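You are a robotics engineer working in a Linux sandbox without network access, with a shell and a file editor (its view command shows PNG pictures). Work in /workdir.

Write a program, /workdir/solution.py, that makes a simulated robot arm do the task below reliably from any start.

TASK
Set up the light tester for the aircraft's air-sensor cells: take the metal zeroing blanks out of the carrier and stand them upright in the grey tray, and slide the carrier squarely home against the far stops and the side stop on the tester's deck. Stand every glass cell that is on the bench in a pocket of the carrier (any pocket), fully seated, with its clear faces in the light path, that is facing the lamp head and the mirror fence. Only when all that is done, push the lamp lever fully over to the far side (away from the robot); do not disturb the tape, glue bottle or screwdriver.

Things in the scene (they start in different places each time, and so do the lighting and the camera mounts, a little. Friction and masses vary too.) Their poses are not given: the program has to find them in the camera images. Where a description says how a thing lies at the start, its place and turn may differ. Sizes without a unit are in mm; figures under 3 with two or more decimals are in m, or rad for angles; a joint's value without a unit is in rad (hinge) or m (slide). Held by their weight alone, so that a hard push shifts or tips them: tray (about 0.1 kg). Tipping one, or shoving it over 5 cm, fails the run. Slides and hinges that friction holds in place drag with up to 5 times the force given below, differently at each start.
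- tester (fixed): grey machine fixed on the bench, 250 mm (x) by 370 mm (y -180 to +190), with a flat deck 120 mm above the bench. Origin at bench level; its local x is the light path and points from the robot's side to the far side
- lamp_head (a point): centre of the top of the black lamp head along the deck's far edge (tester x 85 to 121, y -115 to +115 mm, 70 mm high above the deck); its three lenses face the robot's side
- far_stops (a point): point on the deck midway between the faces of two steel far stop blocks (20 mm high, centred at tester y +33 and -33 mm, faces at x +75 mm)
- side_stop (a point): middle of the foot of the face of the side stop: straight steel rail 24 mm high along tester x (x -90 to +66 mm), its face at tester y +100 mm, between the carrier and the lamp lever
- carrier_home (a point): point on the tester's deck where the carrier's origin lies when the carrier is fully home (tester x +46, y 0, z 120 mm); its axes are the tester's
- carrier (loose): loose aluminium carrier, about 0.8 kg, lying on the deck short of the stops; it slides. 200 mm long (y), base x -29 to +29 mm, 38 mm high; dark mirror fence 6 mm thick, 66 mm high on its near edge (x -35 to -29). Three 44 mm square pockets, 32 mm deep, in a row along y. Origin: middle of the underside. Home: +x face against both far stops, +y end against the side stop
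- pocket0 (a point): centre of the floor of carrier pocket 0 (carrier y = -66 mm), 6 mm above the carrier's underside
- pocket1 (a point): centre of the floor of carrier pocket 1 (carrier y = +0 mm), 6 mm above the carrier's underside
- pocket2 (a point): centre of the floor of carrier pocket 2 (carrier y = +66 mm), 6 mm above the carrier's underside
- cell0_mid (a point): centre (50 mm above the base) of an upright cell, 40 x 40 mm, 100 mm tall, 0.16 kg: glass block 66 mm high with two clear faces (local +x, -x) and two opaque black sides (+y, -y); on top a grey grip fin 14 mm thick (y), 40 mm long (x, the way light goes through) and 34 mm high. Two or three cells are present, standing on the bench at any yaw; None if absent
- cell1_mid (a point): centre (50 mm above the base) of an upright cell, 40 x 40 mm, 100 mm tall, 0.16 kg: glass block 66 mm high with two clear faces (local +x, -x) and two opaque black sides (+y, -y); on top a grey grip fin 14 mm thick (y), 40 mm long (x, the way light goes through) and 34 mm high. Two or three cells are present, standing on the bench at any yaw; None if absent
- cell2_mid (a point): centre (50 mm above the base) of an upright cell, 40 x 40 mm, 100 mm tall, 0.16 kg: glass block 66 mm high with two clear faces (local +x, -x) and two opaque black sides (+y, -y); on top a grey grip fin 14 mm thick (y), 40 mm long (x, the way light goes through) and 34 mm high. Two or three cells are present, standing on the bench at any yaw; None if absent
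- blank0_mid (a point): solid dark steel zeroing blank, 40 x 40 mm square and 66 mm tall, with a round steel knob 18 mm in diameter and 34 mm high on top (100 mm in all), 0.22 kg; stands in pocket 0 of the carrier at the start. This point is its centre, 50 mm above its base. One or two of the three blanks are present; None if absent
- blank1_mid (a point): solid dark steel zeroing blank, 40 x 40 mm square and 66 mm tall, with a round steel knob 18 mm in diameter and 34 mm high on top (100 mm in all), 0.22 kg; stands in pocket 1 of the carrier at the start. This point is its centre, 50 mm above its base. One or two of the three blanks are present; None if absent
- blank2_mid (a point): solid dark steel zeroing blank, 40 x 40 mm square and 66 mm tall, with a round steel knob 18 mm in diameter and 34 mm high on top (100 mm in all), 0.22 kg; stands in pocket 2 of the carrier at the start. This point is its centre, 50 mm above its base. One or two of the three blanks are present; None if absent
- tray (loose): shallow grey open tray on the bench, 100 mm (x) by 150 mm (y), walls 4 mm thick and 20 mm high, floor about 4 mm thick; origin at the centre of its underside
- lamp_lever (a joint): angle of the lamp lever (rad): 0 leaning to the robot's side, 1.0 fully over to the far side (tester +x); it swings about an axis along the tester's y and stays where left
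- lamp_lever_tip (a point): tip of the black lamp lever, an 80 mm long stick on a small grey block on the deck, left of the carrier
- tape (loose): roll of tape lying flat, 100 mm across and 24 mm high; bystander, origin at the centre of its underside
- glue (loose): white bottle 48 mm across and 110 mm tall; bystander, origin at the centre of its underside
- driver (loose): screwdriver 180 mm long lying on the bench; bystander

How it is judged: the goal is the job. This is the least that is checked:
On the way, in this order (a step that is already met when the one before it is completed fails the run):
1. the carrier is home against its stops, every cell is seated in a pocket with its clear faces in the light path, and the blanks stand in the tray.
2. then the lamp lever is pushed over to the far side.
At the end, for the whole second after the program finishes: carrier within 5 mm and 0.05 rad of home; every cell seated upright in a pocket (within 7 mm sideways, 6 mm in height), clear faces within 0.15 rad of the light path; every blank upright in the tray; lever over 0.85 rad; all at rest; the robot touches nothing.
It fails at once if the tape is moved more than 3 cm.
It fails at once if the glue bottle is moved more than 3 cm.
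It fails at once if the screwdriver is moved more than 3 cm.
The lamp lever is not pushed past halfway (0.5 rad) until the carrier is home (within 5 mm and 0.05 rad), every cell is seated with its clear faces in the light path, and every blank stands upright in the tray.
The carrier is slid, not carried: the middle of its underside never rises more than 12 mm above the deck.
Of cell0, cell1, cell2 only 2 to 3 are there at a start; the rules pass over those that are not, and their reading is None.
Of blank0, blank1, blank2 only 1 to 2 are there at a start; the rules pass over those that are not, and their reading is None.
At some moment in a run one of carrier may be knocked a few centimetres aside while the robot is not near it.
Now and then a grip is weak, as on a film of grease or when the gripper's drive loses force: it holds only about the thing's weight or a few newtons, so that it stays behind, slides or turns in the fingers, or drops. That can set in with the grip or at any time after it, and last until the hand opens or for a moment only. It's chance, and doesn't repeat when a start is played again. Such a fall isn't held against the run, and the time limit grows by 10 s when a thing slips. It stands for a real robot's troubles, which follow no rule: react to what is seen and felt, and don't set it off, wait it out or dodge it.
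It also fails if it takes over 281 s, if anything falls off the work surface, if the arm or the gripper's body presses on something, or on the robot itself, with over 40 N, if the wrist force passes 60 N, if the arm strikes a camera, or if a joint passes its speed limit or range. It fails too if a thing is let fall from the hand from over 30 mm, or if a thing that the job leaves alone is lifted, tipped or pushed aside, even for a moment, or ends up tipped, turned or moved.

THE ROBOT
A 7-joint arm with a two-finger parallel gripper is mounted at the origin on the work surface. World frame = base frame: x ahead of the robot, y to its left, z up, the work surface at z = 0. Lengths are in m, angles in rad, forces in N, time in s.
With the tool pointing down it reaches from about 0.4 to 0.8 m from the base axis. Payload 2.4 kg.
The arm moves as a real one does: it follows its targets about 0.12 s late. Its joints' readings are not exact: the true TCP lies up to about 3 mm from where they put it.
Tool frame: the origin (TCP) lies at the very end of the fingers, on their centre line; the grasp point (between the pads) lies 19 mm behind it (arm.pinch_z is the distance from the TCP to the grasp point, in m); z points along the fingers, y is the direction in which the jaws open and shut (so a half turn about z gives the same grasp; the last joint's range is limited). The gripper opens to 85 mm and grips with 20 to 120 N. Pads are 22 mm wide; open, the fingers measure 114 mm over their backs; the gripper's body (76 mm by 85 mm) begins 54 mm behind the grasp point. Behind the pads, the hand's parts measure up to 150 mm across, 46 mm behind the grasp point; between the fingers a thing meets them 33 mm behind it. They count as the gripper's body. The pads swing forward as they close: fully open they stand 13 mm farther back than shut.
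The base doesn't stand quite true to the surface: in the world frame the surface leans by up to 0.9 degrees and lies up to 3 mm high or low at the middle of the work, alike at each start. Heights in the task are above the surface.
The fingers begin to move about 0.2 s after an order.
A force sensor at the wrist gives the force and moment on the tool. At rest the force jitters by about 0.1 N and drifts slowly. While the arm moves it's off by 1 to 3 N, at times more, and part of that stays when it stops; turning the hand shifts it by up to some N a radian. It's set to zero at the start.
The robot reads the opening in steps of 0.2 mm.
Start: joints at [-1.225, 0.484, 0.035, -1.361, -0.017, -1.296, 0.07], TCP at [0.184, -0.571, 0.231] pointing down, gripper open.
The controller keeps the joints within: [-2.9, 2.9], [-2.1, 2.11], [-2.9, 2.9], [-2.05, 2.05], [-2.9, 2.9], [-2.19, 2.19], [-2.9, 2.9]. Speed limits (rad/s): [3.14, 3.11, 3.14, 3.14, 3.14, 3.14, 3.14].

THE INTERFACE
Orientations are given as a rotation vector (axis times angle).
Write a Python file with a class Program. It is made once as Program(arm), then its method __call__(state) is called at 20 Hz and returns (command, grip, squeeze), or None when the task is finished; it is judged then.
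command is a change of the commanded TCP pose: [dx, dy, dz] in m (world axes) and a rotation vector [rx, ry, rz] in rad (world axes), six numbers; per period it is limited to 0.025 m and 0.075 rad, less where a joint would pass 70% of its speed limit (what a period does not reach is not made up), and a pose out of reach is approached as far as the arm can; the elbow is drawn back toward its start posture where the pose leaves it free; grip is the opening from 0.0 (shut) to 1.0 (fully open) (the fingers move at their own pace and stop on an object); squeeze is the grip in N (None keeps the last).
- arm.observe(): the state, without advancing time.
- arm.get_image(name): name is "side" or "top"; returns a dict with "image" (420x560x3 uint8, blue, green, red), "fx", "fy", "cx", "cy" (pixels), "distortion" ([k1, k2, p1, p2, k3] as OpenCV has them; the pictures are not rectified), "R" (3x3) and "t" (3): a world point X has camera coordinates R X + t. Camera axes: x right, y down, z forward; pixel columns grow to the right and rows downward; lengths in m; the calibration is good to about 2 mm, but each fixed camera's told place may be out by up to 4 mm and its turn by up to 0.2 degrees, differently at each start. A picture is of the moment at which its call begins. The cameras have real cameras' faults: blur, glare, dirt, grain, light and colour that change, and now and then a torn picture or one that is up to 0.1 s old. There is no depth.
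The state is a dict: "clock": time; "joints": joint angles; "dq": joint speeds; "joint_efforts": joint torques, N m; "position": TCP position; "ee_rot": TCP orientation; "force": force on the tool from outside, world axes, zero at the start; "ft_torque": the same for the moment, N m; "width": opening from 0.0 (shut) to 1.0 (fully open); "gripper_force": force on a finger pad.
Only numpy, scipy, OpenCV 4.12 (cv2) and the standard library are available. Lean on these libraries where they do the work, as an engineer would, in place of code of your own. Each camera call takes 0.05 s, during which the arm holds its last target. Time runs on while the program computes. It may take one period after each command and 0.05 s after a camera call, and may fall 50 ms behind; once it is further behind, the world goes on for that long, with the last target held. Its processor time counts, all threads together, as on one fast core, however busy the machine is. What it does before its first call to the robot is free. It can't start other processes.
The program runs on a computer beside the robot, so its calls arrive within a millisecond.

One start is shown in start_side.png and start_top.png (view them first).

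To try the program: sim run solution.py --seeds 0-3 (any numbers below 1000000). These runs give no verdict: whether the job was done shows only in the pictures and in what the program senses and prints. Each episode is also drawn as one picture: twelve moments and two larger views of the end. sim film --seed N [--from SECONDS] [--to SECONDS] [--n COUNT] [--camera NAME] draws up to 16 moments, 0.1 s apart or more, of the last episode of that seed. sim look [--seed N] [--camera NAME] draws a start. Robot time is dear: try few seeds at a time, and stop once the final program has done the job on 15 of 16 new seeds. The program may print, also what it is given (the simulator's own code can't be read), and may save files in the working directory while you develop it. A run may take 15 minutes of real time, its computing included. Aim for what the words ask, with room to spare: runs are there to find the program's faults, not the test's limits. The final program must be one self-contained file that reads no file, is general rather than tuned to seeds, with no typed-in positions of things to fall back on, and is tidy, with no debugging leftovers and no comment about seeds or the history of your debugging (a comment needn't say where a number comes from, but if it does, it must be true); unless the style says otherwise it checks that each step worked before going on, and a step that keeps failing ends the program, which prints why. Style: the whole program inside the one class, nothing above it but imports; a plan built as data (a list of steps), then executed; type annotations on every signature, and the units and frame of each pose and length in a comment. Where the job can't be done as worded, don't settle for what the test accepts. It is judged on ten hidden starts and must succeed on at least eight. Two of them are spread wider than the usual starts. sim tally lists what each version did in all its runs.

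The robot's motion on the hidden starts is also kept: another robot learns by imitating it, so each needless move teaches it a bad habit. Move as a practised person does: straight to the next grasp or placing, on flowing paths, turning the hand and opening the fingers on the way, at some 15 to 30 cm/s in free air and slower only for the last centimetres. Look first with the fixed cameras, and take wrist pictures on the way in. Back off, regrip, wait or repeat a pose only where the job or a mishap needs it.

```bash
cd /workdir; ls -la; sim --help; nproc; python3 -V
```

View /workdir/start_side.png

View /workdir/start_top.png

```text
total 528
drwxr-xr-x  3 agent agent   4096 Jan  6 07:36 .
drwxr-xr-x 23 root  root    4096 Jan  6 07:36 ..
drwxr-xr-x  2 agent agent   4096 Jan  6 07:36 pics
-rw-r--r--  1 agent agent 233068 Jan  1  1970 start_side.png
-rw-r--r--  1 agent agent 293717 Jan  1  1970 start_top.png
usage: sim [-h] {run,look,film,tally} ...

positional arguments:
  {run,look,film,tally}

options:
  -h, --help            show this help message and exit
4
Python 3.13.15
```

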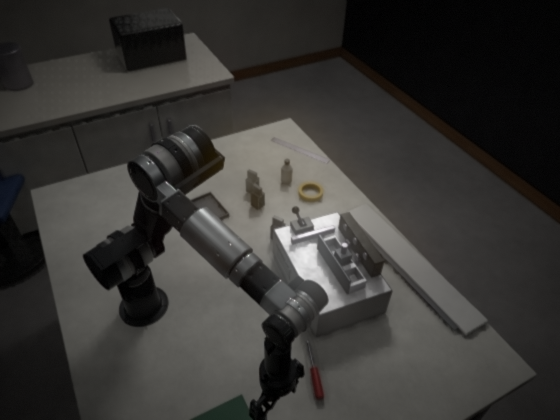

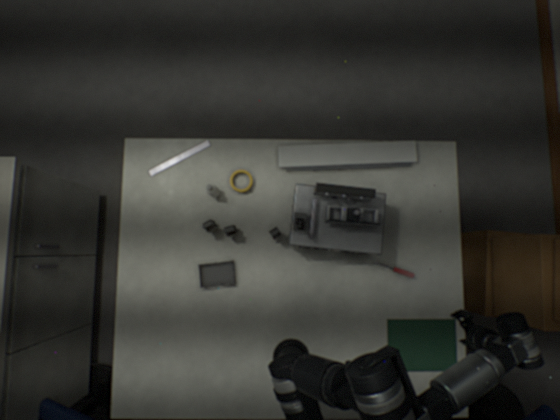

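```bash
cd /workdir; ls -la pics; for c in run look film tally; do sim $c --help; done; sim tally; python3 -c "import cv2,scipy,numpy;print(cv2.__version__,scipy.__version__,numpy.__version__)"; pip list 2>/dev/null
```

```bash
cd /workdir; python3 -c "
import cv2
a=cv2.imread('start_top.png')[130:310,170:430];b=cv2.imread('start_side.png')[140:340,170:430]
f=lambda a:cv2.resize(cv2.convertScaleAbs(a,alpha=1.6),None,fx=5,fy=5,interpolation=cv2.INTER_CUBIC)
cv2.imwrite('pics/a.png',f(a));cv2.imwrite('pics/b.png',f(b))"
```

View /workdir/pics/a.png

View /workdir/pics/b.png

```text
total 8
drwxr-xr-x 2 agent agent 4096 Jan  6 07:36 .
drwxr-xr-x 3 agent agent 4096 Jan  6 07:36 ..
usage: sim run [-h] [--seeds SEEDS] [--film] program

positional arguments:
  program

options:
  -h, --help     show this help message and exit
  --seeds SEEDS
  --film
usage: sim look [-h] [--seed SEED] [--camera CAMERA]

options:
  -h, --help       show this help message and exit
  --seed SEED
  --camera CAMERA
usage: sim film [-h] [--seed SEED] [--from START] [--to STOP] [--n N]
                [--camera CAMERA]

options:
  -h, --help       show this help message and exit
  --seed SEED
  --from START
  --to STOP
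  --n N
  --camera CAMERA
usage: sim tally [-h] [program]

positional arguments:
  program

options:
  -h, --help  show this help message and exit
no runs yet
4.12.0 1.16.1 2.3.5
```

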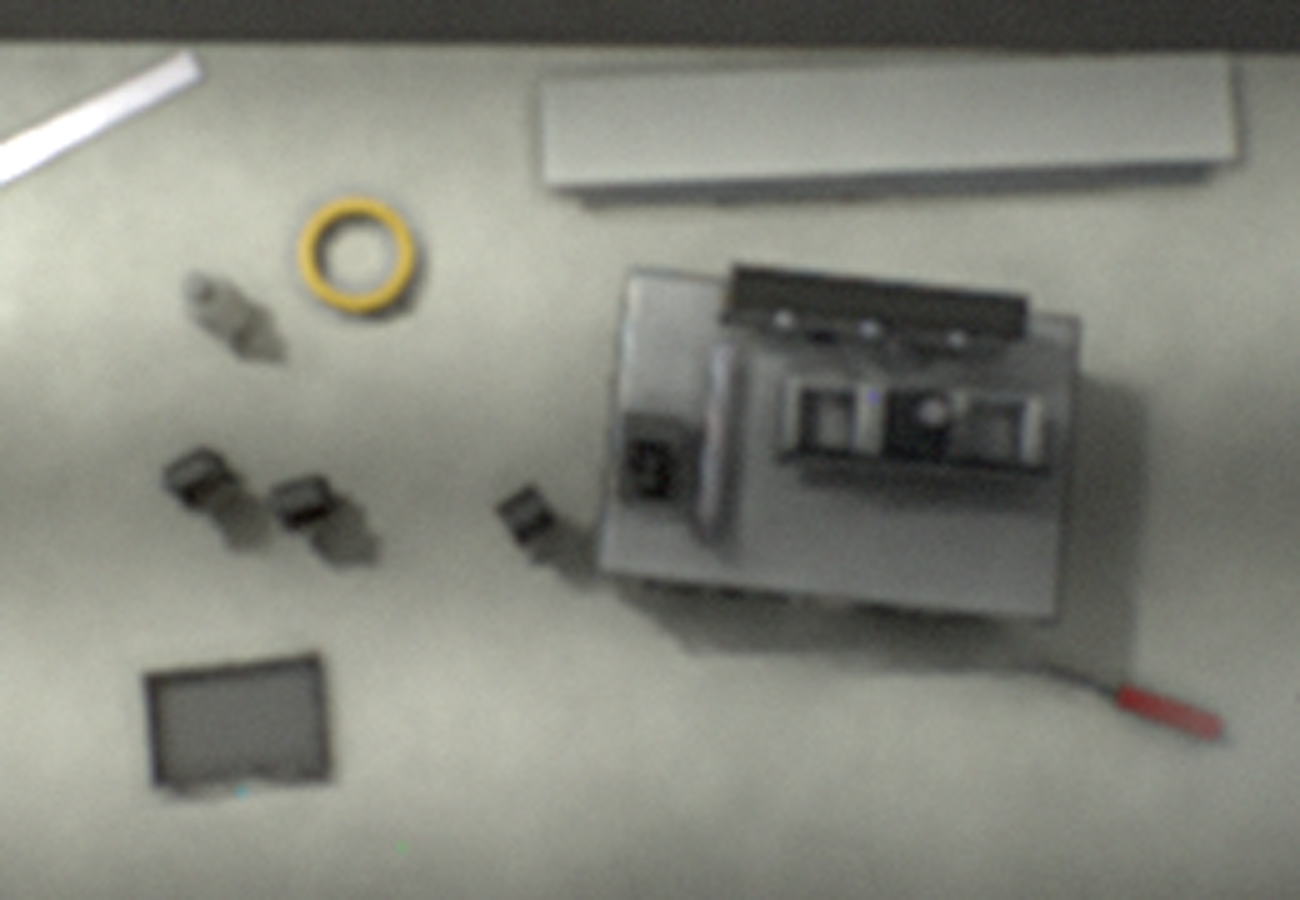

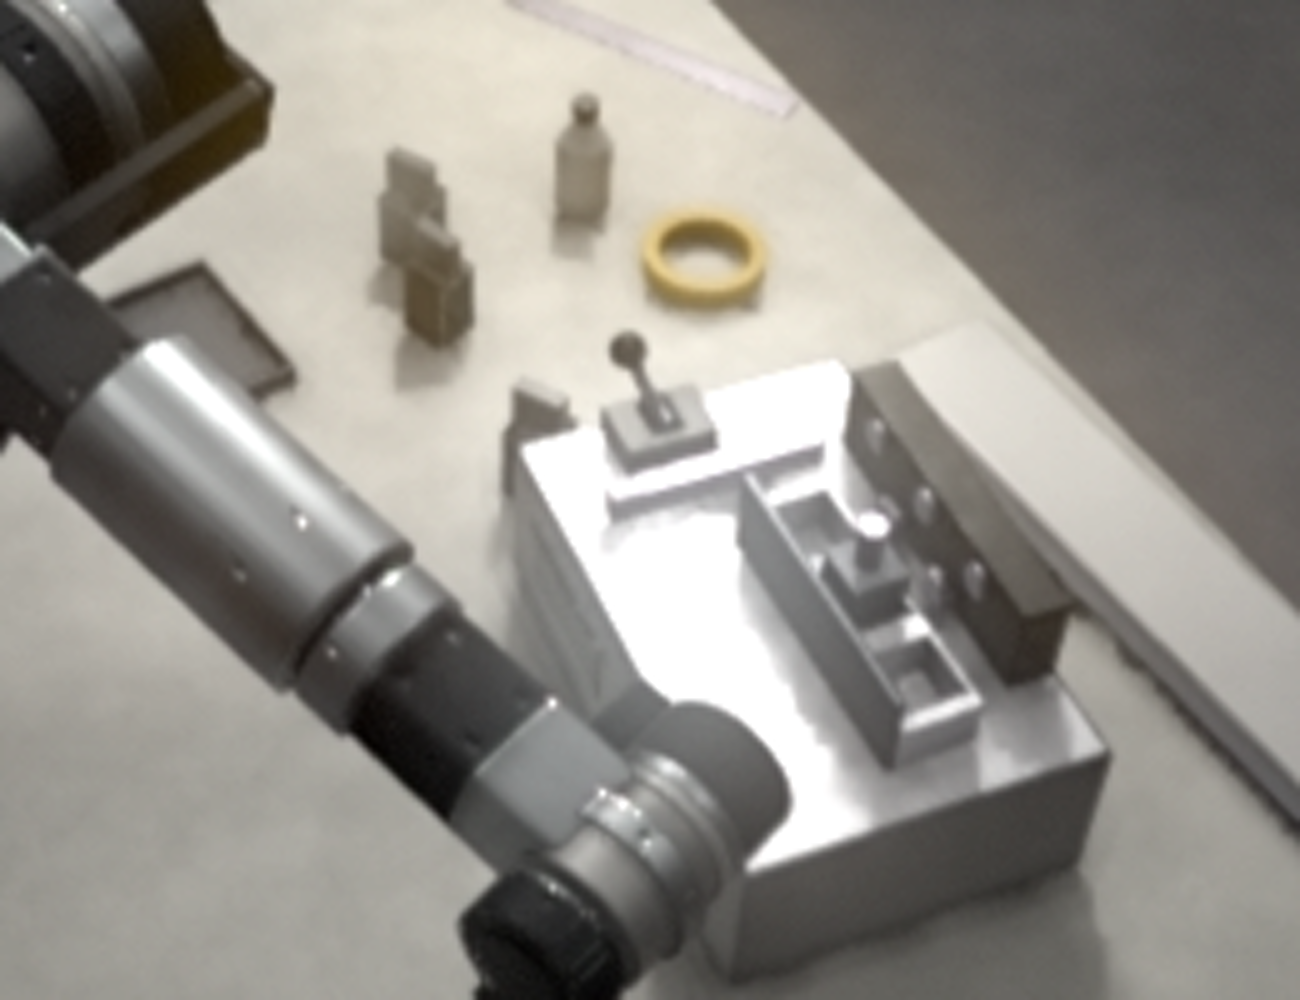

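```bash
cd /workdir; mkdir -p data; cat > cap.py <<'E'
import numpy as np, pickle, os, time
class Program:
    def __init__(s, arm):
        s.arm=arm
        print([a for a in dir(arm) if not a.startswith('_')], arm.pinch_z)
    def __call__(s, st):
        d={'st':st,'top':[],'side':[]}
        for i in range(6):
            for n in('top','side'): d[n].append(s.arm.get_image(n))
        print(st, s.arm.observe()['clock'])
        for n in('top','side'): print({k:v for k,v in d[n][0].items() if k!='image'})
        pickle.dump(d,open('/workdir/data/cap_%d.pkl'%(time.time()*1000),'wb'))
        return None
E
time sim run cap.py --seeds 0-1; ls data pics
```

```text
seed 0: ran (1.9 s)
  peaks (forces smoothed over 0.04 s; joint_speed as a share of its limit): {'wrist_N': 0.02, 'joint_speed': 0.0}
  printed:
    ['PlanningError', 'get_image', 'observe', 'pinch_z'] 0.0187
    {'clock': 0.0, 'joints': array([-1.22528573,  0.48451863,  0.03537943, -1.36105472, -0.0170082 ,
           -1.29650704,  0.07010584]), 'dq': array([-0.00340516, -0.00161594, -0.00286856, -0.00039001,  0.00187792,
            0.00603201,  0.00079485]), 'joint_efforts': array([-2.67086305e-01, -3.94799605e+01, -1.64946208e+00,  1.66153049e+01,
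           -6.35808831e-01, -4.89271011e-03,  1.00748882e-02]), 'position': array([ 0.18413273, -0.57099589,  0.23122081]), 'ee_rot': array([-2.53939213e+00,  1.84929554e+00,  1.67344909e-04]), 'force': array([0., 0., 0.]), 'ft_torque': array([-0.00139303, -0.00090106, -0.00209534]), 'gripper_force': 0.0, 'width': 1.0} 0.6
    {'fx': 295.0, 'fy': 295.0, 'cx': 283.75, 'cy': 225.75, 'distortion': array([-0.015,  0.   ,  0.   ,  0.   ,  0.   ]), 'R': array([[-0.00594197, -0.99997861,  0.00273404],
           [-0.99377745,  0.00560098, -0.11124302],
           [ 0.11122533, -0.00337803, -0.99378947]]), 't': array([0.040673  , 0.55559716, 1.22503494])}
    {'fx': 469.04374999999993, 'fy': 469.04374999999993, 'cx': 279.5, 'cy': 209.5, 'distortion': array([0., 0., 0., 0., 0.]), 'R': array([[ 0.87613595, -0.48183346,  0.01491048],
           [-0.31978581, -0.60406739, -0.72995865],
           [ 0.36072543,  0.63477485, -0.68332865]]), 't': array([-0.4609732 ,  0.3038227 ,  1.47882958])}
seed 1: ran (1.9 s)
  peaks (forces smoothed over 0.04 s; joint_speed as a share of its limit): {'wrist_N': 0.02, 'joint_speed': 0.0}
  printed:
    ['PlanningError', 'get_image', 'observe', 'pinch_z'] 0.0187
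    {'clock': 0.0, 'joints': array([-1.22528191,  0.48452213,  0.03537409, -1.36105853, -0.01700712,
           -1.29649692,  0.07009828]), 'dq': array([-0.00289811, -0.00032819,  0.00374701,  0.00260973,  0.00231318,
            0.00339998,  0.00178828]), 'joint_efforts': array([-2.65628080e-01, -3.94691099e+01, -1.64424581e+00,  1.66282213e+01,
           -6.26143272e-01, -7.25327343e-04,  9.90499730e-03]), 'position': array([ 0.18413288, -0.57099694,  0.23121741]), 'ee_rot': array([-2.53940014e+00,  1.84928887e+00,  1.64809301e-04]), 'force': array([0., 0., 0.]), 'ft_torque': array([ 0.0020677 , -0.00473081,  0.00139966]), 'gripper_force': 0.0, 'width': 1.0} 0.6
    {'fx': 295.0, 'fy': 295.0, 'cx': 283.75, 'cy': 225.75, 'distortion': array([-0.015,  0.   ,  0.   ,  0.   ,  0.   ]), 'R': array([[-2.04826954e-02, -9.99790204e-01, -7.98699282e-05],
           [-9.92627023e-01,  2.03454889e-02, -1.19489140e-01],
           [ 1.19465697e-01, -2.36817861e-03, -9.92835504e-01]]), 't': array([0.05949828, 0.55162668, 1.24528437])}
    {'fx': 469.04374999999993, 'fy': 469.04374999999993, 'cx': 279.5, 'cy': 209.5, 'distortion': array([0., 0., 0., 0., 0.]), 'R': array([[ 0.86411102, -0.50317175, -0.01141618],
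           [-0.35425106, -0.59193988, -0.72395674],
           [ 0.35751689,  0.62962319, -0.6897509 ]]), 't': array([-0.44108657,  0.32661625,  1.48313548])}
2 run
data:
cap_1799221036738.pkl
cap_1799221037231.pkl

pics:
a.png
b.png

real	0m5.810s
user	0m0.020s
sys	0m0.008s
```

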